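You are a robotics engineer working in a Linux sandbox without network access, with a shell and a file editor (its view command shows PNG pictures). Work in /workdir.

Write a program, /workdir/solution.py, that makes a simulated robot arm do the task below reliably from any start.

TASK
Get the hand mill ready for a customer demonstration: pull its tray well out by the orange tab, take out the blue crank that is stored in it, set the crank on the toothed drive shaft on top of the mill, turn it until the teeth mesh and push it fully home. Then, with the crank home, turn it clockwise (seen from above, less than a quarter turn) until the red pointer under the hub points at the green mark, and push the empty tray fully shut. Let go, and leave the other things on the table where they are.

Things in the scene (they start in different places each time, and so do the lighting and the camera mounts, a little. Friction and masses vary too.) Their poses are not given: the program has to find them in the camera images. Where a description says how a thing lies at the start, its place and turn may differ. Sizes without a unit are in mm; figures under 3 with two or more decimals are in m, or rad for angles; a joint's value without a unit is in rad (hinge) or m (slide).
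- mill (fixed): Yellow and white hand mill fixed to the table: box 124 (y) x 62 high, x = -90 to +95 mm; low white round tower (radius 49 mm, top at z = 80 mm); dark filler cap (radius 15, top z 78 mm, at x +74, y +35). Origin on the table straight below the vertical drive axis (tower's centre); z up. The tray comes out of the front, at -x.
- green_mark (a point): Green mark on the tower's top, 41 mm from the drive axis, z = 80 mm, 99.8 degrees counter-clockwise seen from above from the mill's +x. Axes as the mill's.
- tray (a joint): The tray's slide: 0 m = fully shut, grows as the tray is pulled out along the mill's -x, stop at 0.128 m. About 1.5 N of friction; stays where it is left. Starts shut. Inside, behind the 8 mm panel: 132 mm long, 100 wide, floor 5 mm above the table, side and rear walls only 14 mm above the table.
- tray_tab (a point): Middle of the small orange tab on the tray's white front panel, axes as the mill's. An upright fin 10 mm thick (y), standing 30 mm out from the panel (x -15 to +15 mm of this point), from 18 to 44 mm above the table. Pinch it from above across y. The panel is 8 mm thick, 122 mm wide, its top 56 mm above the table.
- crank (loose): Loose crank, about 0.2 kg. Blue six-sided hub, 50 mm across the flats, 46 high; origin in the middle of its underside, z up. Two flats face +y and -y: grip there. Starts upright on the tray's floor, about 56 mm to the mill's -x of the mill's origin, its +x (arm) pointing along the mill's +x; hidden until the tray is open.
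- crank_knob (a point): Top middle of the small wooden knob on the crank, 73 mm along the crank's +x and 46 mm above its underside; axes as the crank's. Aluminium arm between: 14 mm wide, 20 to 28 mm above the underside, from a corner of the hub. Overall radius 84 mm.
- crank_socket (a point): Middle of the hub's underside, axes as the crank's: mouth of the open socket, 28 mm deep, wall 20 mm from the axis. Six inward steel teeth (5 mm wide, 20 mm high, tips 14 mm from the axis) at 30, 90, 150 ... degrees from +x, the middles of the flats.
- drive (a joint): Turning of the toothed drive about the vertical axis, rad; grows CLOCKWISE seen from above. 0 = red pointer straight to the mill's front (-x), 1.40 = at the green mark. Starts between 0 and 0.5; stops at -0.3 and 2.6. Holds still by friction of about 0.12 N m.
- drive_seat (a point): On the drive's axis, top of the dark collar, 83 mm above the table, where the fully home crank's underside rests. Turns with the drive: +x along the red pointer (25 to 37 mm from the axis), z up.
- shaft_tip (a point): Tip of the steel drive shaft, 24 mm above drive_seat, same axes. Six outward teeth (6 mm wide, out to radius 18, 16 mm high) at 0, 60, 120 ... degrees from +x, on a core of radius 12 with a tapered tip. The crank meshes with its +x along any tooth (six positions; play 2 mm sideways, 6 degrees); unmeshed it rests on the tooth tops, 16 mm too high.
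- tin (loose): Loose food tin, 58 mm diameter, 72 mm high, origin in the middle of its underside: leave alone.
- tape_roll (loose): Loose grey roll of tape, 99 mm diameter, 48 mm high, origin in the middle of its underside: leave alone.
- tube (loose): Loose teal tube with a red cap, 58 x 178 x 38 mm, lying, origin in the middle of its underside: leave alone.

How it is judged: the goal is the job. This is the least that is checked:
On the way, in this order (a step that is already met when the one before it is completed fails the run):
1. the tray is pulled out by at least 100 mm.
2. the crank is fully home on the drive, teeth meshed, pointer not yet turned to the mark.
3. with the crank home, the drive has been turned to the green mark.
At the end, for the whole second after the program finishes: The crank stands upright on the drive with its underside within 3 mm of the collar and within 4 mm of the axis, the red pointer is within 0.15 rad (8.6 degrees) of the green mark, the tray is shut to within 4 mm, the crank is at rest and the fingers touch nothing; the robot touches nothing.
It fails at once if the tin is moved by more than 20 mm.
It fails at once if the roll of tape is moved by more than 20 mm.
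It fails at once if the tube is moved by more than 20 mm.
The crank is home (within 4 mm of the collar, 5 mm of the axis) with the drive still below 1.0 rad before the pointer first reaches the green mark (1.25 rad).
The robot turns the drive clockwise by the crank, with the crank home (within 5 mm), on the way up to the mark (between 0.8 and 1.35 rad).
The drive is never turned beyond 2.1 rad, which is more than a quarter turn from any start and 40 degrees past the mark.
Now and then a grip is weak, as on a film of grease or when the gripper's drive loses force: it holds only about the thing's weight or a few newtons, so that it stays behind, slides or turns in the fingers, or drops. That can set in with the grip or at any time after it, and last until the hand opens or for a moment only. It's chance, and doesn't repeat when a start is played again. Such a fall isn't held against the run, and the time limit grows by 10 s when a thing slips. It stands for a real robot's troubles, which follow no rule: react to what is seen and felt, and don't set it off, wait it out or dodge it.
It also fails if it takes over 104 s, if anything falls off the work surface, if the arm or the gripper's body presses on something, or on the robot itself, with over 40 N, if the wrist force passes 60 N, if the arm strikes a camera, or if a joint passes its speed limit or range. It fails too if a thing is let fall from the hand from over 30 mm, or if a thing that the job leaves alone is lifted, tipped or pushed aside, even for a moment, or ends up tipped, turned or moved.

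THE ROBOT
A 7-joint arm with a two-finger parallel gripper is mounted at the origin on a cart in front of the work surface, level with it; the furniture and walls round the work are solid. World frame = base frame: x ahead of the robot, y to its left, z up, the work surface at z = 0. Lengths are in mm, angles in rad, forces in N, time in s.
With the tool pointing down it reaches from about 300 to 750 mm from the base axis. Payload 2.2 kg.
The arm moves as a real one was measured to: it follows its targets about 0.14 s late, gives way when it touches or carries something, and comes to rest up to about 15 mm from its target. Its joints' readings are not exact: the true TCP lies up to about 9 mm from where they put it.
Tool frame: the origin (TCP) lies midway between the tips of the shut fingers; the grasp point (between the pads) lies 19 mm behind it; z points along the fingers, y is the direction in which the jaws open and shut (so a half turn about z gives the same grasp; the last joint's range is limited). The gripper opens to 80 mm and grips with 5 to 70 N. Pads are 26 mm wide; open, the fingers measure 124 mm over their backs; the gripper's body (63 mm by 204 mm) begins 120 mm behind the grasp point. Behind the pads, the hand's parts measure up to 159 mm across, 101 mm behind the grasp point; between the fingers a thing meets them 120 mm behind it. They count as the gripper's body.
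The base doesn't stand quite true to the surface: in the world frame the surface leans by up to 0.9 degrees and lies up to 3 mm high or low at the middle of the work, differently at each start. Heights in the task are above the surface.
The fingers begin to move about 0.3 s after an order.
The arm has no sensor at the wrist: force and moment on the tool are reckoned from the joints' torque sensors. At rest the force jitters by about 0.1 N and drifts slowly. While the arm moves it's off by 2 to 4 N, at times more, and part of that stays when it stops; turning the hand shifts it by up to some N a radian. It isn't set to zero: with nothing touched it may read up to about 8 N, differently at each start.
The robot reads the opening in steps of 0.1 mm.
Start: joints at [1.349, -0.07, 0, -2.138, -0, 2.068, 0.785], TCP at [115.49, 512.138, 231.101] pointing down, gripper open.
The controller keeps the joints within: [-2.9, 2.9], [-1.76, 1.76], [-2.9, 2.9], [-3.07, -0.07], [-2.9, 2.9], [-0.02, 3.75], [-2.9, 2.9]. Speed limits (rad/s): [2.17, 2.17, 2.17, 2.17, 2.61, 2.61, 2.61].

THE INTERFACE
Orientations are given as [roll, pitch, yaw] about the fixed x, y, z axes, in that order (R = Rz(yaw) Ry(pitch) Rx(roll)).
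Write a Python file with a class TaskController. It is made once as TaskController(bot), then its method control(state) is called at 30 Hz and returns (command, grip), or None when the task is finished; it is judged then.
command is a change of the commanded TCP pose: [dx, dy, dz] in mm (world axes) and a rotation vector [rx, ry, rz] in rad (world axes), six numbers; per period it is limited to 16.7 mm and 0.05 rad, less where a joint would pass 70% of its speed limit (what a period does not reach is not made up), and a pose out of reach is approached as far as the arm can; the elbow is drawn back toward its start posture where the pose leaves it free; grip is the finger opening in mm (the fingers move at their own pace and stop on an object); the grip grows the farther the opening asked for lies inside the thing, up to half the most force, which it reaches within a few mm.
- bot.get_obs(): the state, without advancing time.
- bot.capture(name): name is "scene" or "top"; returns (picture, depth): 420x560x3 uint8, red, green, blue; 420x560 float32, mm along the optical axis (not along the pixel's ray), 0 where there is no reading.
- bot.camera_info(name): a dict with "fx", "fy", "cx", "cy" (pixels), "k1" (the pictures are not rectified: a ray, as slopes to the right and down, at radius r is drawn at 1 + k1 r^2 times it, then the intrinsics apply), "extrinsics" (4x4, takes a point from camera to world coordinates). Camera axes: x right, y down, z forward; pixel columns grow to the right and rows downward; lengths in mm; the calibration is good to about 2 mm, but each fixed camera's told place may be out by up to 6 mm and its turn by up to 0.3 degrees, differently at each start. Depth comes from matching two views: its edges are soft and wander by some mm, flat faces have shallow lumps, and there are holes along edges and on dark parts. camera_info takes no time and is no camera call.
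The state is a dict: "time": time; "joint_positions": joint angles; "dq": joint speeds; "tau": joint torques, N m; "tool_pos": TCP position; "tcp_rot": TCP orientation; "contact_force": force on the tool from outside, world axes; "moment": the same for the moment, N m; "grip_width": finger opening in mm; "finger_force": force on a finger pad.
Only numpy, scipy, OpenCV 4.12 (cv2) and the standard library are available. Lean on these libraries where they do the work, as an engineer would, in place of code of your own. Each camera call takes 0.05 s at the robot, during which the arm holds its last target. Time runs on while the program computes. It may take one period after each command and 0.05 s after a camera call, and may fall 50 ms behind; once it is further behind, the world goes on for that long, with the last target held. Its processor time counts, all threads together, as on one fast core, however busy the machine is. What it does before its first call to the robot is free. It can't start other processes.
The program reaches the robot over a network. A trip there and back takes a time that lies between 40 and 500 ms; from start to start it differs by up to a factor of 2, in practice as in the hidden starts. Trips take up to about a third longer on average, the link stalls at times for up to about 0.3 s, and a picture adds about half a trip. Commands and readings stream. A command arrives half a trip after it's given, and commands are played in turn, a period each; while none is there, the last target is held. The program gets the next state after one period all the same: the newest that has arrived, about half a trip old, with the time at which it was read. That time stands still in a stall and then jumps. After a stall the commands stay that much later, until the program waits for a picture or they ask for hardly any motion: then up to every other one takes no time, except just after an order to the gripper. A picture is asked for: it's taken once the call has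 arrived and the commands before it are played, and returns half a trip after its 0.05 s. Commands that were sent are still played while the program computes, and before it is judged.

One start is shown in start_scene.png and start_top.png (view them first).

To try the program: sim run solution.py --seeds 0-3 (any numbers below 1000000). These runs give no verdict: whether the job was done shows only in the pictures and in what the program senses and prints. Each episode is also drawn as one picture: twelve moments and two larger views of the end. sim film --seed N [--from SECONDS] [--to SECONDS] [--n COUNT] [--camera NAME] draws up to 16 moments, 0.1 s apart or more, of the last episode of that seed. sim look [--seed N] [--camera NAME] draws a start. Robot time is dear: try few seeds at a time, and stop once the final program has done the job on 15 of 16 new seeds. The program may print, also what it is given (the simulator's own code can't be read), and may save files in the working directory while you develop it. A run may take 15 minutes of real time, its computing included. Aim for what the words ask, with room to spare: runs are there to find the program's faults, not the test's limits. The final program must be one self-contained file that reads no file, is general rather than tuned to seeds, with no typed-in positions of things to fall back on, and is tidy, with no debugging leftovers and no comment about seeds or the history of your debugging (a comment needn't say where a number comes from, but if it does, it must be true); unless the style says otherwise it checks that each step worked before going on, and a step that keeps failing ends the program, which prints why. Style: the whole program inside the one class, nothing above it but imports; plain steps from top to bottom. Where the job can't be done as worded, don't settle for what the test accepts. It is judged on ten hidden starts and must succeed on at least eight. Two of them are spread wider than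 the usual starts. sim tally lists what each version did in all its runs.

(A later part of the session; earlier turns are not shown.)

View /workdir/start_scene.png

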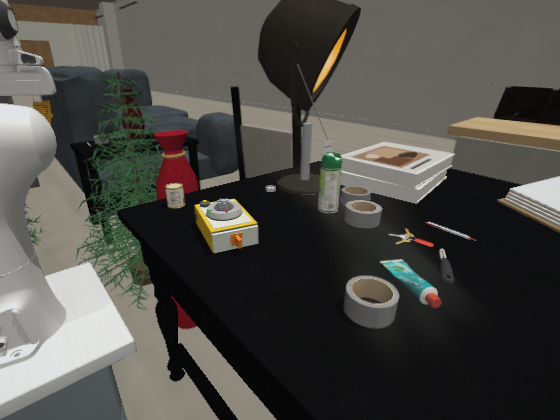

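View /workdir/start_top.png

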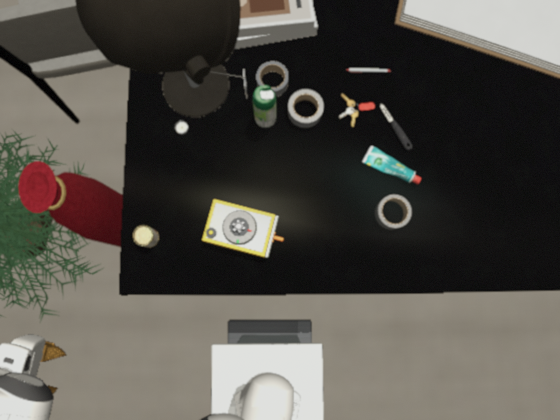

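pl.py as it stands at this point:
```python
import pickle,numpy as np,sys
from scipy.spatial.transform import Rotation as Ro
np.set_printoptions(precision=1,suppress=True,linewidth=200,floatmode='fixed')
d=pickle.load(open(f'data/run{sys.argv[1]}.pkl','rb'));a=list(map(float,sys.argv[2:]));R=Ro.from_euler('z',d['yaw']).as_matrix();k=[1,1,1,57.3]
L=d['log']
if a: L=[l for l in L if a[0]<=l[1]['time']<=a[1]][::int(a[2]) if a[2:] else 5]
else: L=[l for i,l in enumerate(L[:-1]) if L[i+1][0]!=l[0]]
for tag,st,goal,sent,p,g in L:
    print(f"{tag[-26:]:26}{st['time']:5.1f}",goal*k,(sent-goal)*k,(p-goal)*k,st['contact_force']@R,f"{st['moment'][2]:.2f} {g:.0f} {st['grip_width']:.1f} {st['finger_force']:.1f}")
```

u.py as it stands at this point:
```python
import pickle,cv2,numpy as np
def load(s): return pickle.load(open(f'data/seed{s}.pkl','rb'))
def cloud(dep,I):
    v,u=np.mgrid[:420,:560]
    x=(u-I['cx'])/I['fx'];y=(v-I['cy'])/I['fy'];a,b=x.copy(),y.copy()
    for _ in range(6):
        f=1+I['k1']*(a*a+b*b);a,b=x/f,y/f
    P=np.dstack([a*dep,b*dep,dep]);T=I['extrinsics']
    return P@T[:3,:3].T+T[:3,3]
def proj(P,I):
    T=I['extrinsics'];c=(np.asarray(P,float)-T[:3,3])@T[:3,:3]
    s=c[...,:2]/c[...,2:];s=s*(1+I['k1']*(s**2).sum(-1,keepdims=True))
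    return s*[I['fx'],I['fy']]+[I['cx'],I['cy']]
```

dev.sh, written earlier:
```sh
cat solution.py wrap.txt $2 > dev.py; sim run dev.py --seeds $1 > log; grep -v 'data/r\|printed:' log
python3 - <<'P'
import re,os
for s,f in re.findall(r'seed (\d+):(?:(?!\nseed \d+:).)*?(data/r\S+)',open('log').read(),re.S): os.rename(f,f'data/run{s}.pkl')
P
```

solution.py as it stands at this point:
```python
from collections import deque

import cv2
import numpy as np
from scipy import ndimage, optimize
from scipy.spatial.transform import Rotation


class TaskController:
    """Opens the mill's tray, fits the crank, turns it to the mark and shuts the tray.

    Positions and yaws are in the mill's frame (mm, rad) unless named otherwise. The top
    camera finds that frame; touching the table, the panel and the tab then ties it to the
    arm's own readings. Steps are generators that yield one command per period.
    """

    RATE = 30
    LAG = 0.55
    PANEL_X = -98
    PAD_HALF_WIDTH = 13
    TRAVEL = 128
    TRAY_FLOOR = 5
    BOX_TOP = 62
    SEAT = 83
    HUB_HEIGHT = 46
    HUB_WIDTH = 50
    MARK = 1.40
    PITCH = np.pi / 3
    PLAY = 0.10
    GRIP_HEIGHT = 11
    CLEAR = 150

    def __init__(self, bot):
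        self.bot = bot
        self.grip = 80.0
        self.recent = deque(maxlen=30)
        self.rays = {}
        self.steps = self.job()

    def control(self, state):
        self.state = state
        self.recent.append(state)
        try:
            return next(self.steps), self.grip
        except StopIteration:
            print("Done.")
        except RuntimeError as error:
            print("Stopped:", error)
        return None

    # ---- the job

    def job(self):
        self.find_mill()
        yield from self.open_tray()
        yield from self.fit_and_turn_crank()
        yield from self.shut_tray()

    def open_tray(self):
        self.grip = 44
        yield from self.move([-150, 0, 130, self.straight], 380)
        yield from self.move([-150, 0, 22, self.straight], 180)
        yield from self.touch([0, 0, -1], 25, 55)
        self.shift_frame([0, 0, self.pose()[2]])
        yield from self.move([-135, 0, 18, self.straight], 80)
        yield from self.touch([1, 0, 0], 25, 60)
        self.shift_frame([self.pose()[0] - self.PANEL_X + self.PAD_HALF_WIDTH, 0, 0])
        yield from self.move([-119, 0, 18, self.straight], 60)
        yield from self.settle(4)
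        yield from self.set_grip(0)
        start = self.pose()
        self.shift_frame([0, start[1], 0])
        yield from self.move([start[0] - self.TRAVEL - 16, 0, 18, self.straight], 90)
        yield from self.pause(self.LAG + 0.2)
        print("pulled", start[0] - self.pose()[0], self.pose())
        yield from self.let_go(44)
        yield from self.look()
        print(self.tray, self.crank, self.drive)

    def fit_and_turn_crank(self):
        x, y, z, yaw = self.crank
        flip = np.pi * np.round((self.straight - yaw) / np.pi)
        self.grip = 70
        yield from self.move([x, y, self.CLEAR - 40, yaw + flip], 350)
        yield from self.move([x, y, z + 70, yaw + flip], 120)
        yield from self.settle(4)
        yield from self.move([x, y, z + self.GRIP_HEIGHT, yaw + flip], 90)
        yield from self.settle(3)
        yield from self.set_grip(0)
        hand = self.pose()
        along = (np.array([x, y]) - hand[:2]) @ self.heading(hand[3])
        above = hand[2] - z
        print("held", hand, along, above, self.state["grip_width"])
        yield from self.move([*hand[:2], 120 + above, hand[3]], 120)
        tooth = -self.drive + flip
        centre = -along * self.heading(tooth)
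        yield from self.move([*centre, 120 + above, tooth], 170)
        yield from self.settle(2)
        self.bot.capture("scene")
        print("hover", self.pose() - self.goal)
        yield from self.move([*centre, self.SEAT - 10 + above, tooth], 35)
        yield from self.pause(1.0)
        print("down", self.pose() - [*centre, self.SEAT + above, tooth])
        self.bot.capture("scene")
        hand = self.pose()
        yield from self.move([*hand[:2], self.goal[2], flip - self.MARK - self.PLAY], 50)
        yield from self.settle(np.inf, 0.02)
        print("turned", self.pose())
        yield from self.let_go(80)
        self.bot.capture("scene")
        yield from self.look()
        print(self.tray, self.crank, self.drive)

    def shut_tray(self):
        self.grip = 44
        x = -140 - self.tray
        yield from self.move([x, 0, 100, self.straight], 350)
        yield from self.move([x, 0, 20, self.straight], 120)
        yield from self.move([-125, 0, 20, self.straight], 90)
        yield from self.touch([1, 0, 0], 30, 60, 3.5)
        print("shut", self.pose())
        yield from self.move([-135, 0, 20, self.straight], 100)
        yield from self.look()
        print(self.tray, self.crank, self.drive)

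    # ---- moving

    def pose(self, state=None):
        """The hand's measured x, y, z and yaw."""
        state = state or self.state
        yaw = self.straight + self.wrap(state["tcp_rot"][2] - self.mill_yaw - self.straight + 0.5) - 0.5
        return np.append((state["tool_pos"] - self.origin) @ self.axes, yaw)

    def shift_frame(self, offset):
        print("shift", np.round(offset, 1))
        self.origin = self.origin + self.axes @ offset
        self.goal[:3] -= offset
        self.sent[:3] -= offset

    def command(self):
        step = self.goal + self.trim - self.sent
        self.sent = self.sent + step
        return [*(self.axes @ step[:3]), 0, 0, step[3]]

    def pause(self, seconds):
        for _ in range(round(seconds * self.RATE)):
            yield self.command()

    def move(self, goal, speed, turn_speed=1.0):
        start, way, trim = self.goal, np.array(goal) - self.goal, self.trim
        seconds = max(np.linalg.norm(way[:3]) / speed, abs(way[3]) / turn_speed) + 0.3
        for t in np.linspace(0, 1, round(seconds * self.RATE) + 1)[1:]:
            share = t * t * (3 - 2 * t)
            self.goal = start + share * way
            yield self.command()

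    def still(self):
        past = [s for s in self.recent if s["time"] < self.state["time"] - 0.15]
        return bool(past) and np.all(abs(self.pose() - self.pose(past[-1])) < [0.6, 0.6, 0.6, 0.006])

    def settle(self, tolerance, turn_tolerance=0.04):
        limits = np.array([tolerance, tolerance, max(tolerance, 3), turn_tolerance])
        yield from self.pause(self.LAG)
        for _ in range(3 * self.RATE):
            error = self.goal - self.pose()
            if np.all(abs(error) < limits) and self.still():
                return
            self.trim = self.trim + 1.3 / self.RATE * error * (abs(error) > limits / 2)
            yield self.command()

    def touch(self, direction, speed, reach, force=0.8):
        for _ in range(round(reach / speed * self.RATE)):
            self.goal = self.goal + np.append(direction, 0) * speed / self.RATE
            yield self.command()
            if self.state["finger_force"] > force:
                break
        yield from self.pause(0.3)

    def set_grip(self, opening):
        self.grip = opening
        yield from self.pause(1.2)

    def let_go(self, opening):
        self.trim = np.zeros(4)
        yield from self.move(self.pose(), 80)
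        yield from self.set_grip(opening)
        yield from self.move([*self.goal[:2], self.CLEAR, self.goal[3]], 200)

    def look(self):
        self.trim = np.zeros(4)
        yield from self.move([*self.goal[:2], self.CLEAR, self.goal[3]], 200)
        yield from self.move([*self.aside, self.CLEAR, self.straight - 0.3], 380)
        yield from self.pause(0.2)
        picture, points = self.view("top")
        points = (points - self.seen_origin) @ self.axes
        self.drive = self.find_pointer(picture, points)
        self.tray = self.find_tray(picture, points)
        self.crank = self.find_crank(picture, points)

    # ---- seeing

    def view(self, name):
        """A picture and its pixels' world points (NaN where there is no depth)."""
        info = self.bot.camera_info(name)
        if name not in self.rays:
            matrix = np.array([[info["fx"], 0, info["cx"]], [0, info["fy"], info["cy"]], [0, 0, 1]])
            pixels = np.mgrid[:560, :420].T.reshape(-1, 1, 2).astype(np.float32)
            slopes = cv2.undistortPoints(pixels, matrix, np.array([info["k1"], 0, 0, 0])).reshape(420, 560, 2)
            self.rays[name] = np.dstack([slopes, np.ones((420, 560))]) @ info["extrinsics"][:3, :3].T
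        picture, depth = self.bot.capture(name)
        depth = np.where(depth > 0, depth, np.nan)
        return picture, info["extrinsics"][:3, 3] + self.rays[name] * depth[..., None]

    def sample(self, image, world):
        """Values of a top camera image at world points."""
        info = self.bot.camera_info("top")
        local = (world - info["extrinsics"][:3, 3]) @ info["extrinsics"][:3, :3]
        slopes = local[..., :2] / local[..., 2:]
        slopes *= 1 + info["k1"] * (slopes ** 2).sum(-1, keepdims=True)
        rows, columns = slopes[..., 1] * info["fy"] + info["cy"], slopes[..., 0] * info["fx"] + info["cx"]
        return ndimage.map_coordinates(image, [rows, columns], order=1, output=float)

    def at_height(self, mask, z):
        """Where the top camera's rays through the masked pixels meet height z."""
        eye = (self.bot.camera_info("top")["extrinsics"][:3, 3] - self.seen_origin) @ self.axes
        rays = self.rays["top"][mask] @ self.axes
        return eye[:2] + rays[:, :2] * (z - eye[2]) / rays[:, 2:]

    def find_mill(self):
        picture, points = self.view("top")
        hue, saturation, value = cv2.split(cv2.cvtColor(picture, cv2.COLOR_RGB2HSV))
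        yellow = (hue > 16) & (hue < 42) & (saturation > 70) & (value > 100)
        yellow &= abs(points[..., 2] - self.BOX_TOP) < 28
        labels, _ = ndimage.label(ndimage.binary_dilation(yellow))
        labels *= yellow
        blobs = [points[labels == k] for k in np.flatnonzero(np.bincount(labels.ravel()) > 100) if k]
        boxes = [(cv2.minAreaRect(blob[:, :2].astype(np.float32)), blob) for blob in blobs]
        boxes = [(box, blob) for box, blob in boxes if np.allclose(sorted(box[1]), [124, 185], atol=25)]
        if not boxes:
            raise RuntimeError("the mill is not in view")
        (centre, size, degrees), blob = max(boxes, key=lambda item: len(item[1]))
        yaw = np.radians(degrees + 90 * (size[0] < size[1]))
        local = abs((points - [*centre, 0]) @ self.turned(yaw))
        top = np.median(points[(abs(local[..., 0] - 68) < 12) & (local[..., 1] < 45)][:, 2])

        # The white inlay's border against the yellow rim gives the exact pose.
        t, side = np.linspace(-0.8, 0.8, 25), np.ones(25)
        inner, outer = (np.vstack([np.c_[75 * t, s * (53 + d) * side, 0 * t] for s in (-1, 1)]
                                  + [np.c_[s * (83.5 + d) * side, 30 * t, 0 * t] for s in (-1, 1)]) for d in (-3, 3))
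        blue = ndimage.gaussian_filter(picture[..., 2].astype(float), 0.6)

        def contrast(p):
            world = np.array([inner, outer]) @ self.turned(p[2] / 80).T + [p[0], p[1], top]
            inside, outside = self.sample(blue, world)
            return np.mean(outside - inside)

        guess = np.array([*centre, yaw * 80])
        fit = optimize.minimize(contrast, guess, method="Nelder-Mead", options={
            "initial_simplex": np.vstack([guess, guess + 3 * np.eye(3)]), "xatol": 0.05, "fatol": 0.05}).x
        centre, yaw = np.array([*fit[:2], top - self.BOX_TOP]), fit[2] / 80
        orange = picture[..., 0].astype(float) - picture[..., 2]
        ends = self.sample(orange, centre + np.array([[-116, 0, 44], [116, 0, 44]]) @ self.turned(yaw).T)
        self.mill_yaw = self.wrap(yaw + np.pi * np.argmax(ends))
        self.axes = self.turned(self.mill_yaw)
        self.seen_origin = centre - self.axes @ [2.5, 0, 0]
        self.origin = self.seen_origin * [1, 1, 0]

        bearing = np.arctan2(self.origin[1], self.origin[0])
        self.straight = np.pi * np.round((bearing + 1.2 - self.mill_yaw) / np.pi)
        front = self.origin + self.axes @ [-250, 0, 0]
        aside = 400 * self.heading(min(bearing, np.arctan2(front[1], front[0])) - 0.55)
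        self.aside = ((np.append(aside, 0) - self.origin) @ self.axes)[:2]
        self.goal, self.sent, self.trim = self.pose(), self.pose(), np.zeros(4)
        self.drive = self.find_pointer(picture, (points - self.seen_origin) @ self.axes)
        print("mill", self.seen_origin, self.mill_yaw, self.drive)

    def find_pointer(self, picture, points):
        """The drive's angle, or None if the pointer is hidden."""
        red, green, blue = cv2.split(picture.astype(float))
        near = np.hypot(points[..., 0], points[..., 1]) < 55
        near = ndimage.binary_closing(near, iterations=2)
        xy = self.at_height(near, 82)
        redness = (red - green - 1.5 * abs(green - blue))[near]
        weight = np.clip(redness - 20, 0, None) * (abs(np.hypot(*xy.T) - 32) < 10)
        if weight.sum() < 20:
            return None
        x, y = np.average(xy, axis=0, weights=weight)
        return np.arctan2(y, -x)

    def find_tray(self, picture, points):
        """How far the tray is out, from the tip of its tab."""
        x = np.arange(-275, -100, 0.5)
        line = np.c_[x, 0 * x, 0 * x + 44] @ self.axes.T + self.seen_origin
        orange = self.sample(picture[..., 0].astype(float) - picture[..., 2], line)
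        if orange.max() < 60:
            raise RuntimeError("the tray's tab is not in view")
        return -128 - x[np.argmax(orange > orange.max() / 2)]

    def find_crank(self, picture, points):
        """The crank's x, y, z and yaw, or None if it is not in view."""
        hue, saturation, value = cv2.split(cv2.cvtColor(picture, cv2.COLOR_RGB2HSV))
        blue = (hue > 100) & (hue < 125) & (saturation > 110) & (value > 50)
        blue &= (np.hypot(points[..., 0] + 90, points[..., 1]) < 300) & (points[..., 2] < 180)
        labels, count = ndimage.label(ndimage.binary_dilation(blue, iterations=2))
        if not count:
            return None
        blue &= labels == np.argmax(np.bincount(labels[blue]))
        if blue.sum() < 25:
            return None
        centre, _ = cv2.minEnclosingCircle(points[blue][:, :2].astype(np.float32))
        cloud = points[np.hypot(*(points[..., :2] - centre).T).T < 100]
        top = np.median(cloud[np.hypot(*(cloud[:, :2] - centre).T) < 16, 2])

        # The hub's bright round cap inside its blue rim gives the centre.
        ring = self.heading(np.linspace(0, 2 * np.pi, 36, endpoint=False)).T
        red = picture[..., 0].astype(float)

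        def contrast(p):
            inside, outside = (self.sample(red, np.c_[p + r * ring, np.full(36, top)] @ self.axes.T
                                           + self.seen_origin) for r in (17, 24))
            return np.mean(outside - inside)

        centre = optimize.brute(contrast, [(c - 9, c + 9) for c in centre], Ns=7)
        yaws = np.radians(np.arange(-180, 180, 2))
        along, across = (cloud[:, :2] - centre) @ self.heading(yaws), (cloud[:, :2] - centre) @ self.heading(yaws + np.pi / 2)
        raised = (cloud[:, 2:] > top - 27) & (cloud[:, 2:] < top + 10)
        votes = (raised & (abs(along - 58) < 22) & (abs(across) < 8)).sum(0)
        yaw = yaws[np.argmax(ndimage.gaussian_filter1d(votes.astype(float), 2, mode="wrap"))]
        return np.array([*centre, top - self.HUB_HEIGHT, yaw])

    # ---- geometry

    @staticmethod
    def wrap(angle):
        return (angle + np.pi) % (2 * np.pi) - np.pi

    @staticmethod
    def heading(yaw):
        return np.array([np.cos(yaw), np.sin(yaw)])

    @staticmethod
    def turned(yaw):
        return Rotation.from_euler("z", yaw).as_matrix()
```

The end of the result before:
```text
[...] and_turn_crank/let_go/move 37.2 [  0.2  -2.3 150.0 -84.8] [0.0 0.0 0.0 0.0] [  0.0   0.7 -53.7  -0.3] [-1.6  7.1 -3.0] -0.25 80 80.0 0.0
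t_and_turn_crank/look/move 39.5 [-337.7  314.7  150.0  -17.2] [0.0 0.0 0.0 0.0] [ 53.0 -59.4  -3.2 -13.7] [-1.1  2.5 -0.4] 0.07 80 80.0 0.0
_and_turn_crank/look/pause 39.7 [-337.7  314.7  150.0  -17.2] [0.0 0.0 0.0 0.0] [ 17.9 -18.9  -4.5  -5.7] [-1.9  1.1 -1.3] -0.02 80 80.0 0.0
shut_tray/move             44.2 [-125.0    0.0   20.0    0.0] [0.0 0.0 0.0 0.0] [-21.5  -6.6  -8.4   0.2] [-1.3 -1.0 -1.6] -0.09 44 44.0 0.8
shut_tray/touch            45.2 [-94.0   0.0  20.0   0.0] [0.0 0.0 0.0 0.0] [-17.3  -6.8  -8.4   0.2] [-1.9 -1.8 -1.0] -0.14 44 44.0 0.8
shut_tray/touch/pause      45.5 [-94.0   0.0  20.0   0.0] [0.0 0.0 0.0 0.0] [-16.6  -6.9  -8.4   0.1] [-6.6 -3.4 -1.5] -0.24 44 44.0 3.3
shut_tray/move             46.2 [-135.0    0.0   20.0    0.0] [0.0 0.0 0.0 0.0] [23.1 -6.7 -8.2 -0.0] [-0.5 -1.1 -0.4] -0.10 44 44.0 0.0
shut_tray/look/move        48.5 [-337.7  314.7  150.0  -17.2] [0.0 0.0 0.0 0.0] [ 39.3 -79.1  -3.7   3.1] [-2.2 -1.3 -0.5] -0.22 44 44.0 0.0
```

```bash
cd /workdir; python3 pl.py 1 28 36 5; python3 - <<'E'
from u import *
d=pickle.load(open('data/run1.pkl','rb'))
ims=[]
for n,t,(im,dep),st in d['pics'][1:]:
    I=d['info'][n];R=np.array([np.cos(d['yaw']),np.sin(d['yaw']),0])
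    u,v=proj(d['seen']+[0,0,90]-R*(80 if n=='top' else 0),I);h=70 if n=='top' else 45
    ims.append(cv2.resize(cv2.getRectSubPix(im,(2*h,2*h),(round(u)+.5,round(v)+.5)),(600,600),interpolation=2))
cv2.imwrite('z.png',np.vstack([np.hstack(ims[:3]),np.hstack(ims[3:6])])[...,::-1])
E
```

View /workdir/z.png

```text
fit_and_turn_crank/settle  28.0 [  0.7  -0.2 130.1 -15.3] [ 2.4  6.4 11.4  0.0] [-1.4 -3.7 -1.3  1.1] [-0.7 -1.5 -2.5] -0.13 0 48.4 35.0
fit_and_turn_crank/settle  28.2 [  0.7  -0.2 130.1 -15.3] [ 2.6  7.1 11.4  0.0] [-1.2 -2.9 -0.2  1.1] [-0.8 -2.2 -3.4] -0.19 0 48.4 35.0
fit_and_turn_crank/settle  28.4 [  0.7  -0.2 130.1 -15.3] [ 2.9  7.6 11.4  0.0] [-1.0 -2.0  0.6  1.1] [-1.9 -2.6 -2.9] -0.27 0 48.4 35.0
fit_and_turn_crank/settle  28.5 [  0.7  -0.2 130.1 -15.3] [ 2.9  7.9 11.4  0.0] [-0.8 -1.0  1.0  1.1] [-2.2 -1.2 -3.1] -0.19 0 48.4 35.0
fit_and_turn_crank/settle  28.7 [  0.7  -0.2 130.1 -15.3] [ 2.9  7.9 11.4  0.0] [-0.7 -0.3  1.0  1.1] [-2.1 -1.4 -3.7] -0.19 0 48.4 35.0
fit_and_turn_crank/settle  28.9 [  0.7  -0.2 130.1 -15.3] [ 2.9  7.9 11.4  0.0] [-0.5  0.4  0.9  1.1] [-1.3 -1.2 -3.7] -0.14 0 48.4 35.0
fit_and_turn_crank/move    29.5 [  0.7  -0.2 129.2 -15.3] [ 2.9  7.9 11.4 -0.0] [-0.7  0.9  1.9  1.1] [-0.3 -2.1 -3.7] -0.17 0 48.4 35.0
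fit_and_turn_crank/move    29.7 [  0.7  -0.2 125.9 -15.3] [ 2.9  7.9 11.4 -0.0] [-0.7  0.9  5.2  1.1] [-0.3 -2.2 -3.8] -0.17 0 48.4 35.0
fit_and_turn_crank/move    29.8 [  0.7  -0.2 120.7 -15.3] [ 2.9  7.9 11.4 -0.0] [-0.8  1.2 10.1  1.1] [-0.5 -1.8 -3.8] -0.15 0 48.4 35.0
fit_and_turn_crank/move    30.0 [  0.7  -0.2 114.3 -15.3] [ 2.9  7.9 11.4 -0.0] [-0.8  2.3 15.6  1.1] [-0.8 -1.3 -2.8] -0.12 0 48.4 35.0
fit_and_turn_crank/move    30.2 [  0.7  -0.2 107.3 -15.3] [ 2.9  7.9 11.4 -0.0] [-0.9  5.3 19.8  1.1] [-0.4 -1.1 -2.4] -0.10 0 48.4 35.0
fit_and_turn_crank/move    30.3 [  0.7  -0.2 100.2 -15.3] [ 2.9  7.9 11.4 -0.0] [-0.9  7.1 23.5  1.1] [-0.2 -0.4 -2.0] -0.04 0 48.4 35.0
fit_and_turn_crank/move    30.5 [  0.7  -0.2  93.6 -15.3] [ 2.9  7.9 11.4 -0.0] [-0.9  9.1 25.7  1.1] [ 0.5 -2.4 -1.9] -0.14 0 48.4 35.0
fit_and_turn_crank/move    30.7 [  0.7  -0.2  88.1 -15.3] [ 2.9  7.9 11.4 -0.0] [-0.8  9.3 27.1  1.1] [-0.3  0.2  1.8] -0.03 0 48.4 35.1
fit_and_turn_crank/move    30.8 [  0.7  -0.2  84.4 -15.3] [ 2.9  7.9 11.4 -0.0] [-0.9  7.8 30.5  1.1] [-0.9 -0.3  5.6] -0.15 0 48.4 35.1
fit_and_turn_crank/move    31.0 [  0.7  -0.2  83.1 -15.3] [ 2.9  7.9 11.4 -0.0] [-0.9  6.9 31.2  1.1] [-1.5  0.6  6.5] -0.13 0 48.4 35.1
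fit_and_turn_crank/pause   31.2 [  0.7  -0.2  83.1 -15.3] [ 2.9  7.9 11.4 -0.0] [-1.1  6.3 29.6  1.1] [-1.0  2.0  8.0] -0.02 0 48.4 35.1
fit_and_turn_crank/pause   31.3 [  0.7  -0.2  83.1 -15.3] [ 2.9  7.9 11.4 -0.0] [-0.5  3.1 27.1  1.1] [-1.2 -2.2  2.7] -0.03 0 48.4 35.1
fit_and_turn_crank/pause   31.5 [  0.7  -0.2  83.1 -15.3] [ 2.9  7.9 11.4 -0.0] [ 0.0  0.8 17.8  1.1] [-0.4 -3.2 -2.4] -0.06 0 48.4 35.1
fit_and_turn_crank/pause   31.7 [  0.7  -0.2  83.1 -15.3] [ 2.9  7.9 11.4 -0.0] [ 0.2  0.7 12.3  1.0] [ 0.5 -3.7 -2.1] -0.04 0 48.4 35.1
fit_and_turn_crank/pause   31.8 [  0.7  -0.2  83.1 -15.3] [ 2.9  7.9 11.4 -0.0] [ 0.2  0.7 11.8  1.0] [ 0.3 -3.0 -1.8] 0.01 0 48.4 35.1
fit_and_turn_crank/pause   32.0 [  0.7  -0.2  83.1 -15.3] [ 2.9  7.9 11.4 -0.0] [ 0.2  0.7 11.8  1.0] [ 0.5 -3.1 -1.9] 0.01 0 48.4 35.1
fit_and_turn_crank/move    32.5 [  0.7  -0.2  83.1 -17.6] [ 2.9  7.9 11.4 -0.0] [ 0.2  0.6 11.8  3.4] [ 0.5 -2.8 -1.6] 0.03 0 48.4 35.1
fit_and_turn_crank/move    32.7 [  0.8  -0.1  83.1 -23.8] [ 2.9  7.9 11.4 -0.0] [ 0.1  0.6 11.8  9.6] [ 0.5 -2.6 -1.3] 0.03 0 48.4 35.1
fit_and_turn_crank/move    32.9 [  0.8  -0.0  83.1 -32.9] [ 2.9  7.9 11.4 -0.0] [ 0.0  0.5 11.8 17.2] [-1.0 -3.0 -1.6] -0.08 0 48.4 35.1
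fit_and_turn_crank/move    33.1 [  0.8   0.1  83.1 -43.7] [ 2.9  7.9 11.4 -0.0] [ 0.2 -0.3 11.9 23.7] [-0.4 -4.2 -1.4] 0.14 0 48.4 35.1
fit_and_turn_crank/move    33.2 [  0.8   0.2  83.1 -55.2] [ 2.9  7.9 11.4 -0.0] [ 0.4 -1.7 12.2 28.0] [-0.6 -4.5 -2.7] 0.14 0 48.4 35.1
fit_and_turn_crank/move    33.4 [  0.9   0.3  83.1 -66.2] [ 2.9  7.9 11.4 -0.0] [ 0.2 -2.0 12.3 28.1] [-1.0 -3.0 -5.3] 0.18 0 48.4 35.1
fit_and_turn_crank/move    33.5 [  0.9   0.4  83.1 -75.8] [ 2.9  7.9 11.4 -0.0] [ 0.1 -2.3 12.3 28.8] [-2.5 -2.5 -2.5] 0.04 0 48.4 35.0
fit_and_turn_crank/move    33.7 [  0.9   0.4  83.1 -82.7] [ 2.9  7.9 11.4 -0.0] [-0.2 -2.5 12.4 23.4] [-1.9 -0.5 -2.7] 0.08 0 48.4 35.0
fit_and_turn_crank/move    33.9 [  0.9   0.5  83.1 -85.9] [ 2.9  7.9 11.4 -0.0] [-0.4 -2.7 12.4 16.4] [-2.2  0.1 -3.2] -0.04 0 48.4 35.0
nd_turn_crank/settle/pause 34.1 [  0.9   0.5  83.1 -85.9] [ 2.9  7.9 11.4 -0.0] [-0.6 -2.7 12.5  8.3] [-1.4  0.2 -2.5] -0.03 0 48.4 35.0
nd_turn_crank/settle/pause 34.2 [  0.9   0.5  83.1 -85.9] [ 2.9  7.9 11.4 -0.0] [-0.7 -2.7 12.5  3.7] [-0.9  0.5 -1.5] -0.03 0 48.4 35.0
nd_turn_crank/settle/pause 34.4 [  0.9   0.5  83.1 -85.9] [ 2.9  7.9 11.4 -0.0] [-0.7 -2.7 12.5  1.9] [-1.4  2.6 -1.2] -0.11 0 48.4 35.0
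fit_and_turn_crank/settle  34.6 [  0.9   0.5  83.1 -85.9] [ 2.9  7.9 11.4 -0.3] [-0.7 -2.7 12.5  1.6] [-1.8  2.1 -0.6] -0.12 0 48.4 35.0
fit_and_turn_crank/settle  34.7 [  0.9   0.5  83.1 -85.9] [ 2.9  7.9 11.4 -0.6] [-0.7 -2.7 12.5  1.5] [-1.9  2.2 -0.9] -0.13 0 48.4 35.0
fit_and_turn_crank/settle  34.9 [  0.9   0.5  83.1 -85.9] [ 2.9  7.9 11.4 -0.9] [-0.7 -2.7 12.5  1.4] [-1.8  1.6 -1.0] -0.11 0 48.4 35.0
and_turn_crank/let_go/move 35.1 [  0.9   0.3  83.7 -85.9] [0.0 0.0 0.0 0.0] [-0.7 -2.6 11.8  1.1] [-1.7  1.8 -0.7] -0.10 0 48.4 35.0
and_turn_crank/let_go/move 35.2 [  0.6  -0.9  89.3 -85.4] [0.0 0.0 0.0 0.0] [-0.4 -1.4  6.2  0.2] [-1.2  2.1 -0.3] -0.06 0 48.4 35.0
and_turn_crank/let_go/move 35.4 [  0.2  -2.1  94.8 -84.9] [0.0 0.0 0.0 0.0] [-0.1 -0.3 -0.6 -0.5] [-1.4  4.3 -0.4] -0.10 0 48.4 35.1
rank/let_go/set_grip/pause 35.6 [  0.2  -2.3  95.5 -84.8] [0.0 0.0 0.0 0.0] [-0.1 -0.6 -4.9 -0.5] [-0.8  5.3 -0.8] -0.09 80 48.4 35.1
rank/let_go/set_grip/pause 35.7 [  0.2  -2.3  95.5 -84.8] [0.0 0.0 0.0 0.0] [-0.1 -0.5 -4.7 -0.4] [-0.6  4.9 -2.9] -0.11 80 48.4 35.1
rank/let_go/set_grip/pause 35.9 [  0.2  -2.3  95.5 -84.8] [0.0 0.0 0.0 0.0] [-0.1 -0.5 -4.3 -0.3] [-0.2  5.1 -2.4] -0.10 80 48.4 35.1
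```

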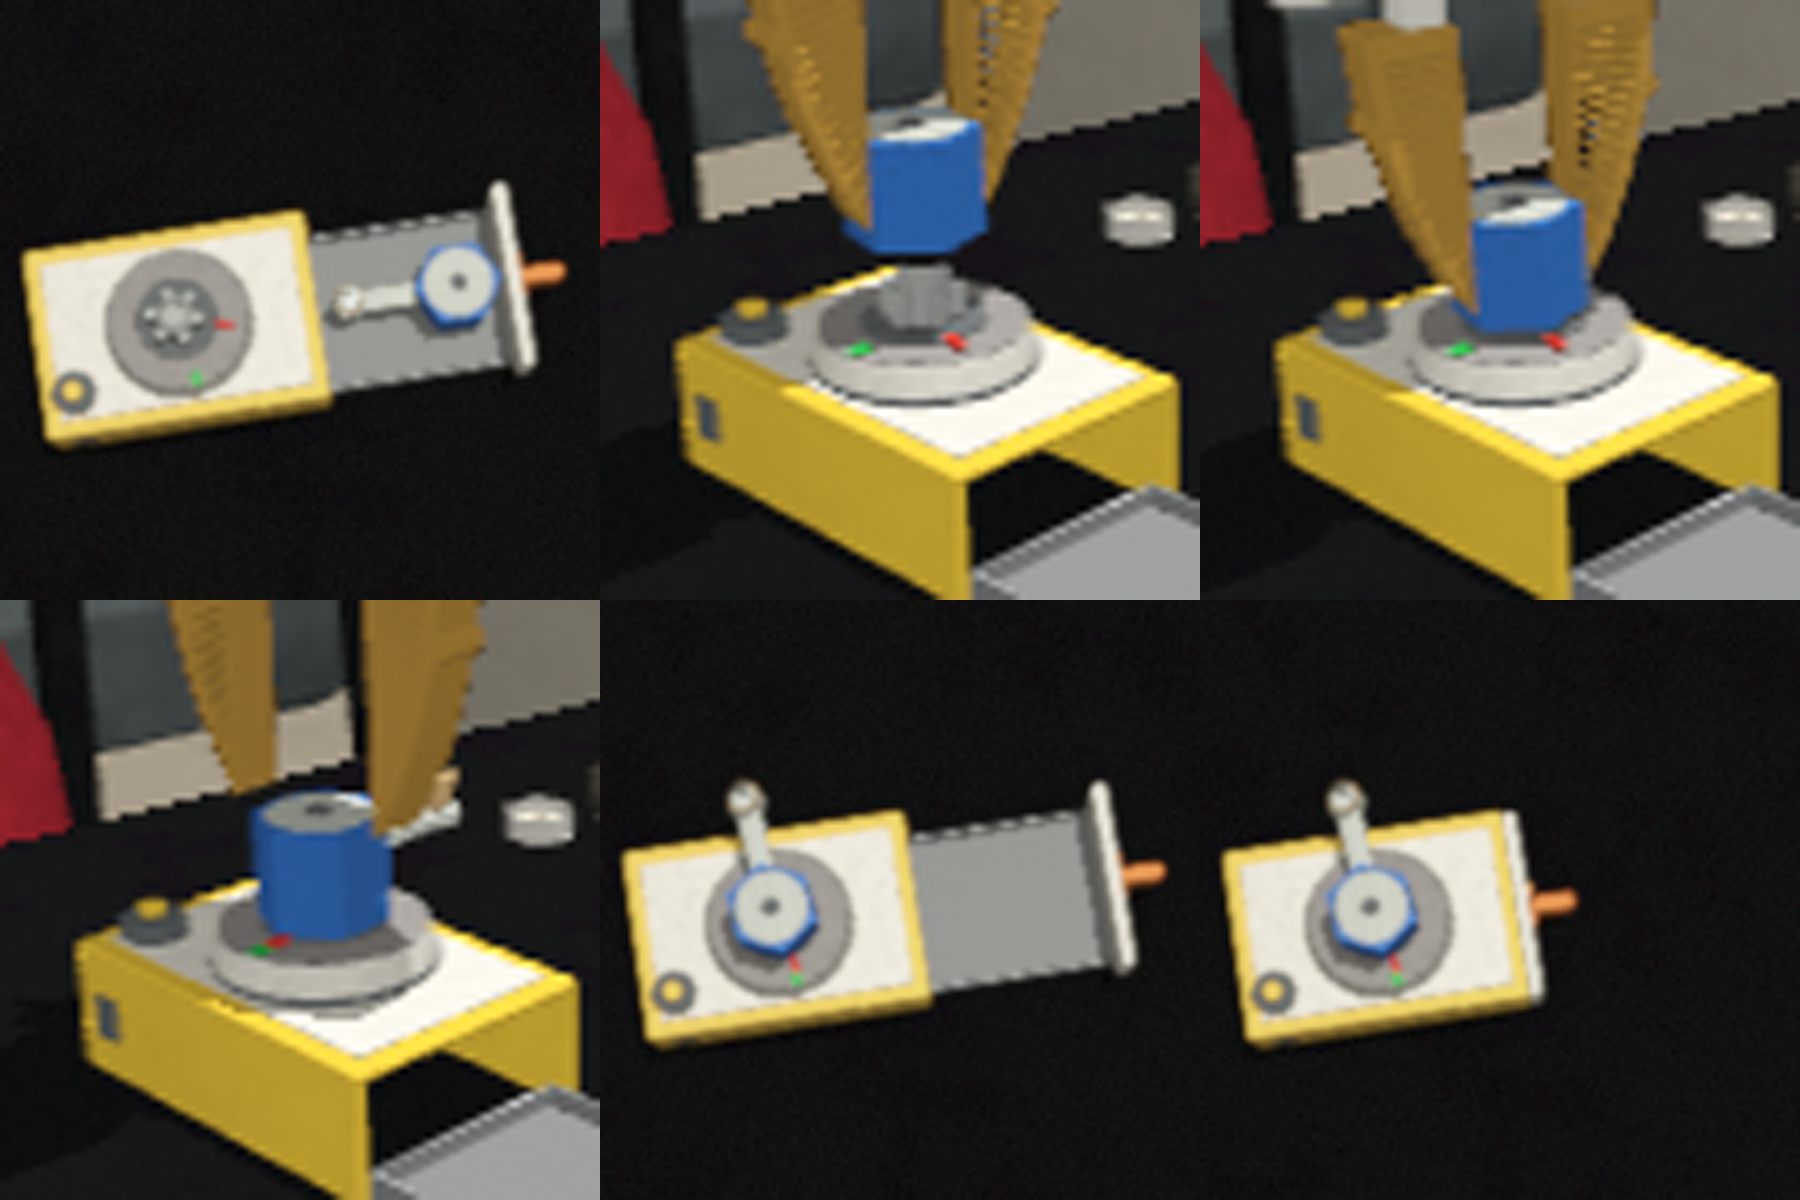

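```bash
cd /workdir; python3 - <<'E'
s=open('solution.py').read()
a=s.index("    RATE = 30"); b=s.index("    # ---- seeing")
s=s[:a]+'''    RATE = 30
    LAG = 0.55              # s from a command until the readings show it
    PANEL_TOUCH = -111      # the hand's x when the fingers' edges meet the shut tray's panel
    TRAVEL = 128
    BOX_TOP = 62
    SEAT = 83
    HUB_HEIGHT = 46
    MARK = 1.40
    PITCH = np.pi / 3
    PLAY = 0.14             # the hand's turn before the drive follows
    GRIP_HEIGHT = 11        # fingertips above the crank's underside
    CARRY = 128             # the crank's underside while it is carried
    CLEAR = 150             # fingertips above everything on the mill

    def __init__(self, bot):
        self.bot = bot
        self.grip = 80.0
        self.rays = {}
        self.states = deque(maxlen=self.RATE)
        self.goals = deque(maxlen=round(self.LAG * self.RATE))
        self.trim = np.zeros(4)
        self.steered = np.ones(4)
        self.steps = self.job()

    def control(self, state):
        self.state = state
        self.states.append(state)
        try:
            return next(self.steps), self.grip
        except StopIteration:
            print("Done: crank home, pointer at the mark, tray shut.")
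        except RuntimeError as error:
            print("Stopped:", error)
        return None

    # ---- the job

    def job(self):
        self.find_mill()
        yield from self.feel_for_mill()
        yield from self.open_tray()
        yield from self.fit_and_turn_crank()
        yield from self.shut_tray()

    def feel_for_mill(self):
        """Touches the table, then the panel, with the fingers astride the tab."""
        self.grip = 56
        yield from self.move([-155, 0, 130, self.straight], 420)
        yield from self.move([-155, 0, 20, self.straight], 180)
        touched = yield from self.touch(2, -25, 55)
        if not touched or abs(self.pose()[2]) > 20:
            raise RuntimeError("the table is not where it should be")
        self.shift_frame([0, 0, self.pose()[2]])
        yield from self.move([-145, 0, 22, self.straight], 100)
        yield from self.pause(self.LAG)
        touched = yield from self.touch(0, 28, 80)
        if not touched or abs(self.pose()[0] - self.PANEL_TOUCH) > 28:
            raise RuntimeError("the tray's panel is not where it was seen")
        self.shift_frame([self.pose()[0] - self.PANEL_TOUCH, 0, 0])

    def open_tray(self):
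        for attempt in range(4):
            x = self.PANEL_TOUCH - 7 - self.tray
            self.grip = 36
            if attempt:
                yield from self.move([x - 8, 0, 100, self.straight], 350)
                yield from self.move([x - 8, 0, 20, self.straight], 120)
            yield from self.move([x, 0, 20, self.straight], 80)
            yield from self.settle(4)
            yield from self.close()
            if 6 < self.state["grip_width"] < 12:
                self.shift_frame([0, self.pose()[1], 0])
                self.trim[:2] = 0
                yield from self.move([self.pose()[0] + self.tray - self.TRAVEL - 18, 0, 20, self.straight], 90)
                yield from self.come_to_rest()
            yield from self.let_go(44)
            yield from self.look()
            if self.tray > self.TRAVEL - 5:
                return
            print(f"The tray is only {self.tray:.0f} mm out.")
        raise RuntimeError("the tray does not come out")

    def fit_and_turn_crank(self):
        for _ in range(5):
            if self.crank is None:
                raise RuntimeError("the crank is not in view")
            if (yield from self.fit_crank()):
                yield from self.turn_crank()
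            yield from self.let_go(78)
            yield from self.look()
            if self.crank_is_set():
                return
        raise RuntimeError("the crank cannot be brought home with the pointer at the mark")

    def fit_crank(self):
        """Takes the crank from where it stands and seats it; True once it is home in the hand."""
        on_shaft = self.crank_on_shaft()
        yaw = self.crank[3] if on_shaft else 0
        tooth = -self.drive + self.PITCH * np.round((yaw + self.drive - 0.2 * (not on_shaft)) / self.PITCH)
        if not (yield from self.grasp_crank()):
            print("The fingers did not close on the hub's flats.")
            return False
        if not on_shaft:
            yield from self.move([*self.pose()[:2], self.CARRY + self.above, self.goal[3]], 130)
            if not (yield from self.crank_sits_in_hand()):
                yield from self.put_down()
                return False
            yield from self.move(self.holding_at(0, 0, self.CARRY, tooth), 190)
            yield from self.move(self.holding_at(0, 0, self.SEAT + 33, tooth), 60)
            yield from self.settle(3, z_tolerance=10)
            if not (yield from self.crank_sits_in_hand()):
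                yield from self.put_down()
                return False
        for _ in range(2):
            yield from self.press_home(tooth)
            hub = self.find_hub_in_hand()
            if hub is None or not self.holds_hub():
                print("The crank was lost on the shaft.")
                return False
            if hub[0] < self.SEAT + 4.5:
                self.to_mark = tooth + self.flip - (self.MARK - self.drive)
                return True
            print(f"The crank is still {hub[0] - self.SEAT:.0f} mm too high.")
            self.above = self.pose()[2] - hub[0]
        if hub[0] > self.SEAT + 20:
            yield from self.put_down()
        return False

    def grasp_crank(self):
        x, y, z, yaw = self.crank
        self.flip = np.pi * np.round((self.straight - 0.5 - yaw) / np.pi)
        self.grip = 72
        yield from self.move([x, y, self.CLEAR, yaw + self.flip], 380)
        yield from self.move([x, y, z + self.HUB_HEIGHT + 20, yaw + self.flip], 160)
        yield from self.settle(5, z_tolerance=15)
        yield from self.move([x, y, z + self.GRIP_HEIGHT, yaw + self.flip], 90)
        yield from self.settle(3)
        yield from self.close()
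        hand = self.pose()
        self.ahead = (self.crank[:2] - hand[:2]) @ self.heading(hand[3])
        self.above = hand[2] - z
        print("held", self.ahead, self.above, self.state["grip_width"])
        return self.holds_hub()

    def crank_sits_in_hand(self):
        """Whether the lifted crank is still upright in the fingers, about where it was gripped."""
        yield from self.pause(0.2)
        hub = self.find_hub_in_hand()
        yield from self.pause(0.1)
        if hub is None or not self.holds_hub():
            print("The crank is not in the hand.")
            return False
        slid = self.pose()[2] - self.above - hub[0]
        print("slid", slid)
        if abs(slid) > 9 or abs(hub[1]) > 0.5:
            print(f"The crank has slid {slid:.0f} mm and tilted {hub[1]:.2f} rad in the fingers.")
            return False
        return True

    def put_down(self):
        """Stands the crank, if it is still held, in the open tray."""
        if self.holds_hub():
            if np.hypot(*(self.goal[:2] - [-180, 0])) > 15:
                yield from self.move([*self.goal[:2], self.CARRY + 30, self.goal[3]], 130)
                yield from self.move(self.holding_at(-180, 0, self.CARRY + 15, 0), 190)
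            yield from self.move(self.holding_at(-182, 0, 45, 0), 110)
            self.steered[2] = 0
            rest = self.force()
            while self.force() < rest + 8 and self.goal[2] > 0:
                self.goal = self.goal - [0, 0, 1, 0]
                yield self.command()
            yield from self.come_to_rest()

    def press_home(self, tooth):
        """Presses down lightly, turning and circling the crank while it rests too high."""
        aim = self.holding_at(0, 0, 0, tooth)
        rest, searching, seated = self.force(), 0, 0
        self.steered[2] = 0
        for _ in range(8 * self.RATE):
            height = self.pose()[2] - self.above - self.SEAT
            load = self.force() - rest
            meshed = height < 9
            if meshed:
                self.steered[:] = 0
            elif searching or (load > 4 and self.still()):
                searching += 1 / self.RATE
            size = 0 if meshed else min(searching / 3, 1)
            swing = size * np.array([*(11 * self.heading(5 * searching)), 0, 0.35 * np.sin(3 * searching)])
            z = self.goal[2] - np.clip(1.8 * ((13 if meshed else 8) - load), -10, 16) / self.RATE
            self.goal = self.goal + 0.3 * (aim + swing - self.goal)
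            self.goal[2] = max(z, self.SEAT + self.above - 28)
            yield self.command()
            seated = seated + 1 if meshed and (load > 7 or height < -6) and self.still() else 0
            if seated > 5:
                break
        print("pressed", self.pose() - aim - [0, 0, self.SEAT, 0], load, searching)

    def turn_crank(self):
        hand = self.pose()
        self.trim[[0, 1, 3]] = 0
        self.steered[3] = 1
        yaw = self.to_mark - self.PLAY * np.sign(self.MARK - self.drive)
        centre = hand[:2] + self.ahead * (self.heading(hand[3]) - self.heading(yaw))
        yield from self.move([*centre, self.goal[2] + 4, yaw], 50, turn_speed=0.8)
        yield from self.settle(np.inf, np.inf, 0.02)
        print("turned", self.pose(), yaw)

    def shut_tray(self):
        for _ in range(3):
            self.grip = 48
            x = self.PANEL_TOUCH - 22 - self.tray
            yield from self.move([x, 0, self.CLEAR, self.straight], 380)
            yield from self.move([x, 0, 24, self.straight], 160)
            yield from self.move([self.PANEL_TOUCH, 0, 24, self.straight], 100)
            yield from self.touch(0, 30, 45, force=3.5)
            print("shut", self.pose())
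            yield from self.move([self.PANEL_TOUCH - 25, 0, 24, self.straight], 120)
            yield from self.look()
            if not self.crank_is_set():
                raise RuntimeError("the crank has left its place")
            if self.tray < 2.5:
                return
            print(f"The tray is still {self.tray:.0f} mm out.")
        raise RuntimeError("the tray does not shut")

    def look(self):
        """Swings the arm out of the top camera's way and finds tray, crank and pointer."""
        if self.goal[2] < self.CLEAR:
            yield from self.move([*self.goal[:2], self.CLEAR, self.goal[3]], 220)
        yield from self.move([*self.aside, self.CLEAR, self.straight - 1], 380)
        picture, points = self.view("top")
        points = (points - self.seen_origin) @ self.axes
        self.tray = self.find_tab_tip(picture) - self.shut_tab_tip
        self.crank = self.find_crank(picture, points)
        pointer = self.find_pointer(picture, points)
        self.drive = self.drive if pointer is None else pointer
        print("look", round(self.state["time"], 1), self.tray, self.crank, pointer)

    def crank_on_shaft(self):
        return self.crank is not None and np.hypot(*self.crank[:2]) < 7 and self.crank[2] < self.SEAT + 21

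    def crank_is_set(self):
        return self.crank_on_shaft() and self.crank[2] < self.SEAT + 5 and abs(self.drive - self.MARK) < 0.09

    def holds_hub(self):
        return 45 < self.state["grip_width"] < 53

    def holding_at(self, x, y, z, yaw):
        """The hand's pose that puts the held crank at the given pose."""
        hand_yaw = yaw + self.flip
        return np.array([*([x, y] - self.ahead * self.heading(hand_yaw)), z + self.above, hand_yaw])

    # ---- moving

    def pose(self, state=None):
        """The hand's measured x, y, z and yaw."""
        state = state or self.state
        middle = self.straight - 0.5
        yaw = middle + self.wrap(state["tcp_rot"][2] - self.mill_yaw - middle)
        return np.append((state["tool_pos"] - self.origin) @ self.axes, yaw)

    def force(self):
        """The upward force on the hand, smoothed; only its changes mean anything."""
        return np.mean([state["contact_force"][2] for state in list(self.states)[-5:]])

    def still(self):
        past = [state for state in self.states if state["time"] < self.state["time"] - 0.15]
        return bool(past) and np.all(abs(self.pose() - self.pose(past[-1])) < [0.7, 0.7, 0.7, 0.007])

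    def shift_frame(self, offset):
        print("shift", np.round(offset, 1))
        self.origin = self.origin + self.axes @ offset
        self.goal = self.goal - [*offset, 0]
        self.sent = self.sent - [*offset, 0]

    def command(self):
        """One period's command. The soft arm stops short of its target, so each steered
        coordinate whose goal has been at rest gets an integral trim."""
        self.goals.append(self.goal)
        unit = np.array([1, 1, 1, 0.01])
        moving = np.ptp(self.goals, axis=0) > 3 * unit
        error = self.goal - self.pose()
        steer = self.steered * ~moving * (abs(error) > unit)
        self.trim = self.trim * np.where(moving, 0.96, 1) + 1.3 / self.RATE * steer * error
        self.trim = np.clip(self.trim, -16 * unit, 16 * unit)
        step = self.goal + self.trim - self.sent
        self.sent = self.sent + step
        return [*(self.axes @ step[:3]), 0, 0, step[3]]

    def pause(self, seconds):
        for _ in range(round(seconds * self.RATE)):
            yield self.command()

    def move(self, goal, speed, turn_speed=0.9):
        start, way = self.goal, np.array(goal) - self.goal
        seconds = max(np.linalg.norm(way[:3]) / speed, abs(way[3]) / turn_speed) + 0.3
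        for t in np.linspace(0, 1, round(seconds * self.RATE) + 1)[1:]:
            self.goal = start + t * t * (3 - 2 * t) * way
            yield self.command()

    def settle(self, tolerance, z_tolerance=4, turn_tolerance=0.04):
        """Waits, for a limited time, until the hand rests at its goal."""
        yield from self.pause(self.LAG)
        for _ in range(round(2.5 * self.RATE)):
            error = abs(self.goal - self.pose())
            if np.all(error < [tolerance, tolerance, z_tolerance, turn_tolerance]) and self.still():
                return
            yield self.command()

    def come_to_rest(self):
        yield from self.settle(np.inf, np.inf, np.inf)

    def touch(self, axis, speed, reach, force=1.0):
        """Creeps along one axis until the fingers rest against something."""
        self.steered[axis] = 0
        end = self.goal[axis] + np.sign(speed) * reach
        for _ in range(round((reach / abs(speed) + 1.5) * self.RATE)):
            pressing = self.state["finger_force"] > force
            if pressing and self.still():
                break
            if not pressing and (end - self.goal[axis]) * speed > 0:
                self.goal = self.goal + np.eye(4)[axis] * speed / self.RATE
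            yield self.command()
        self.steered[axis] = 1
        return pressing

    def close(self):
        """Closes the fingers, letting the arm give way to what they close on."""
        self.steered[:] = 0
        self.grip = 0
        yield from self.pause(1.0)
        for _ in range(self.RATE):
            if self.state["finger_force"] > 25 and self.still():
                break
            yield self.command()
        self.steered[:] = self.holds_hub()

    def let_go(self, opening):
        """Takes the load off the arm, opens the fingers and lifts the hand clear."""
        self.steered[:] = 0
        self.goal, self.trim = self.goal + self.trim, np.zeros(4)
        yield from self.move(self.pose(), 100)
        self.grip = opening
        yield from self.pause(0.7)
        self.steered[:] = 1
        yield from self.move([*self.goal[:2], max(self.goal[2], self.CLEAR) + 5, self.goal[3]], 200)

'''+s[b:]
s=s.replace('''        self.goal, self.sent, self.trim = self.pose(), self.pose(), np.zeros(4)
''','''        self.goal, self.sent = self.pose(), self.pose()
        self.tray, self.shut_tab_tip = 0, self.find_tab_tip(picture)
''')
s=s.replace('''        print("mill", self.seen_origin, self.mill_yaw, self.drive)
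''','''        if self.drive is None:
            raise RuntimeError("the pointer is not in view")
        print("mill", self.seen_origin, self.mill_yaw, self.drive)

        _, points = self.view("scene")
        x, y, z = ((points - self.origin) @ self.axes).T
        self.scene_zero = np.median(z[(abs(x) < 85) & (abs(y) < 50) & (np.hypot(x, y) > 60) & (z > 35)]) - self.BOX_TOP
''')
s=s.replace('''    def find_tray(self, picture, points):
        """How far the tray is out, from the tip of its tab."""''','''    def find_tab_tip(self, picture):
        """How far the tab's tip is in front of the drive's axis."""''').replace("return -128 - x[","return -x[")
a=s.index("        hue, saturation, value = cv2.split(cv2.cvtColor(picture, cv2.COLOR_RGB2HSV))\n        blue ="); b=s.index("        centre, _ = cv2.minEnc")
s=s[:a]+'''        blue = self.blue_blob(picture, (np.hypot(points[..., 0] + 90, points[..., 1]) < 300) & (points[..., 2] < 180))
        if blue is None:
            return None
'''+s[b:]
s=s.replace('''    def find_crank(''','''    def blue_blob(self, picture, region):
        """The mask of the largest blue thing in the region, or None."""
        hue, saturation, value = cv2.split(cv2.cvtColor(picture, cv2.COLOR_RGB2HSV))
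        blue = region & (hue > 100) & (hue < 125) & (saturation > 110) & (value > 50)
        if blue.sum() < 25:
            return None
        labels, _ = ndimage.label(ndimage.binary_dilation(blue, iterations=2))
        return blue & (labels == np.argmax(np.bincount(labels[blue])))

    def find_hub_in_hand(self):
        """The height of the held hub's underside and its tilt, from the scene camera, or None."""
        picture, points = self.view("scene")
        near = np.linalg.norm(points - self.state["tool_pos"], axis=2) < 80
        blue = self.blue_blob(picture, ndimage.binary_dilation(near, iterations=3))
        if blue is None:
            return None
        face = ndimage.binary_erosion(blue, iterations=2) & near
        if face.sum() < 12:
            return None
        eye = self.bot.camera_info("scene")["extrinsics"][:3, 3]
        distance = np.hypot(*(points[face] - eye)[:, :2].T)
        rays = self.rays["scene"]
        heights = eye[2] + np.median(distance) * rays[..., 2] / np.hypot(rays[..., 0], rays[..., 1]) - self.scene_zero
        underside = np.percentile(heights[blue], 2)
        tilt = np.polyfit(heights[face], distance, 1)[0]
        print("hub", underside, tilt, blue.sum(), face.sum(), self.pose()[2] - self.above)
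        return underside, tilt

    def find_crank(''')
open('solution.py','w').write(s)
E
bash dev.sh 0,2,5,7 || true
```

```text
seed 0: ran (55.81 s, 0.39 s of it while the program computed)
  peaks (forces smoothed over 0.04 s; joint_speed as a share of its limit): {'wrist_N': 20.91, 'joint_speed': 0.44}
    mill [575.16 191.41   6.21] 0.9588844662364062 0.26735531046061656
    shift [0.  0.  4.9]
    shift [-3.6  0.   0. ]
    shift [ 0.  -1.7  0. ]
    look 19.0 126.5 [-186.46    5.36   -4.87    0.  ] 0.26787589732396466
    held -0.1792212502340099 10.689513225771343 48.580999999999996
    hub 126.50916803910906 0.09990072395058523 248 120 77.1802926624517
    slid -8.089582955043
    hub 124.24922207688286 0.028875803290840652 195 98 112.14386355002983
    slid -6.607998243576901
    pressed [-1.84  0.78 -7.71  0.01] 3.9034413556460814 0
    hub 83.89715557643862 0.05333475809687865 184 90 75.28600646338472
    turned [-0.79  1.41 86.17 -1.54] -1.54
    look 44.4 126.5 [-4.45  0.41 82.14 -1.43] 1.3752710792245537
    shut [-111.29   -1.87   21.25   -0.  ]
    look 53.5 0.0 [-4.04  0.09 79.32 -1.47] 1.373090395932193
    Done: crank home, pointer at the mark, tray shut.
seed 2: ran (19.97 s, 0.12 s of it while the program computed)
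  peaks (forces smoothed over 0.04 s; joint_speed as a share of its limit): {'wrist_N': 22.71, 'joint_speed': 0.33}
    mill [537.68 179.05   2.8 ] 1.020510232439726 0.13503940648291735
    shift [0.  0.  1.2]
    shift [-5.5  0.   0. ]
    shift [ 0.  -1.1  0. ]
    look 17.8 126.5 None 0.1360282281442192
    Stopped: the crank is not in view
seed 5: ran (64.05 s, 0.44 s of it while the program computed)
  peaks (forces smoothed over 0.04 s; joint_speed as a share of its limit): {'wrist_N': 15.46, 'joint_speed': 0.55}
    mill [696.95  70.17  -1.89] 1.165209909075915 0.026956842363885528
    shift [0.  0.  1.2]
    shift [-3.7  0.   0. ]
    shift [ 0.  -6.2  0. ]
    look 17.8 123.0 [-183.74    0.42    1.03   -3.11] 0.027492204160616384
    The tray is only 123 mm out.
    shift [ 0.  -0.8  0. ]
    look 30.1 125.0 [-185.04    0.2     2.33   -0.07] 0.02683391945451609
    held 1.6306674553244425 11.634070237239143 48.379
    hub 124.3692204531964 0.04953714652836971 324 188 81.35032427116289
    slid -3.1240458822334887
    hub 115.29842336928476 -0.07138326732967858 226 114 114.77690446640052
    slid -0.5957961400890923
    pressed [-0.6  -0.78 -0.12  0.01] 8.62795296966413 0
    hub 86.43718430042884 -0.025573780597721852 214 106 82.8839055955765
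    turned [-0.45  3.84 94.82 -1.52] -1.54
    look 52.8 125.0 [-3.09  2.7  80.05 -1.5 ] 1.3843402209313078
    shut [-111.18   -1.32   22.46   -0.01]
    look 61.8 0.0 [-3.05  2.66 79.87 -1.5 ] 1.3833637960443497
    Done: crank home, pointer at the mark, tray shut.
seed 7: ran (54.57 s, 0.3 s of it while the program computed)
  peaks (forces smoothed over 0.04 s; joint_speed as a share of its limit): {'wrist_N': 19.66, 'joint_speed': 0.45}
    mill [588.92 246.25  14.64] 1.1266551793774795 0.3892107236442511
    shift [0.  0.  4.7]
    shift [-0.7  0.   0. ]
    shift [ 0.  -5.5  0. ]
    look 19.5 126.5 [-186.3     4.74    0.65    0.  ] 0.3887871151401623
    held 0.7555161472608107 10.863688998590868 48.682
    hub 123.12608642067379 0.034735318919132466 262 147 93.3488975277194
    slid -4.512916527797884
    hub 118.90635246291009 0.025577046642002374 193 95 113.85385309699453
    slid -3.934504822280445
    pressed [-0.19 -0.8  -0.9  -0.  ] 8.60259750456168 0
    hub 85.51765143533333 -0.03326327071504278 183 87 82.1005652950311
    turned [-0.69  0.94 93.24 -1.55] -1.54
    look 42.9 126.5 [-4.99  1.53 81.67 -1.43] 1.3552098648328414
    shut [-110.97    0.63   22.77   -0.  ]
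    look 52.3 0.5 [-4.74  1.46 80.78 -1.43] 1.3556367358875006
    Done: crank home, pointer at the mark, tray shut.
seed 0 drawn, picture: /workdir/pics/film_19_0.png
seed 2 drawn, picture: /workdir/pics/film_19_2.png
seed 5 drawn, picture: /workdir/pics/film_19_5.png
seed 7 drawn, picture: /workdir/pics/film_19_7.png
4 run
```

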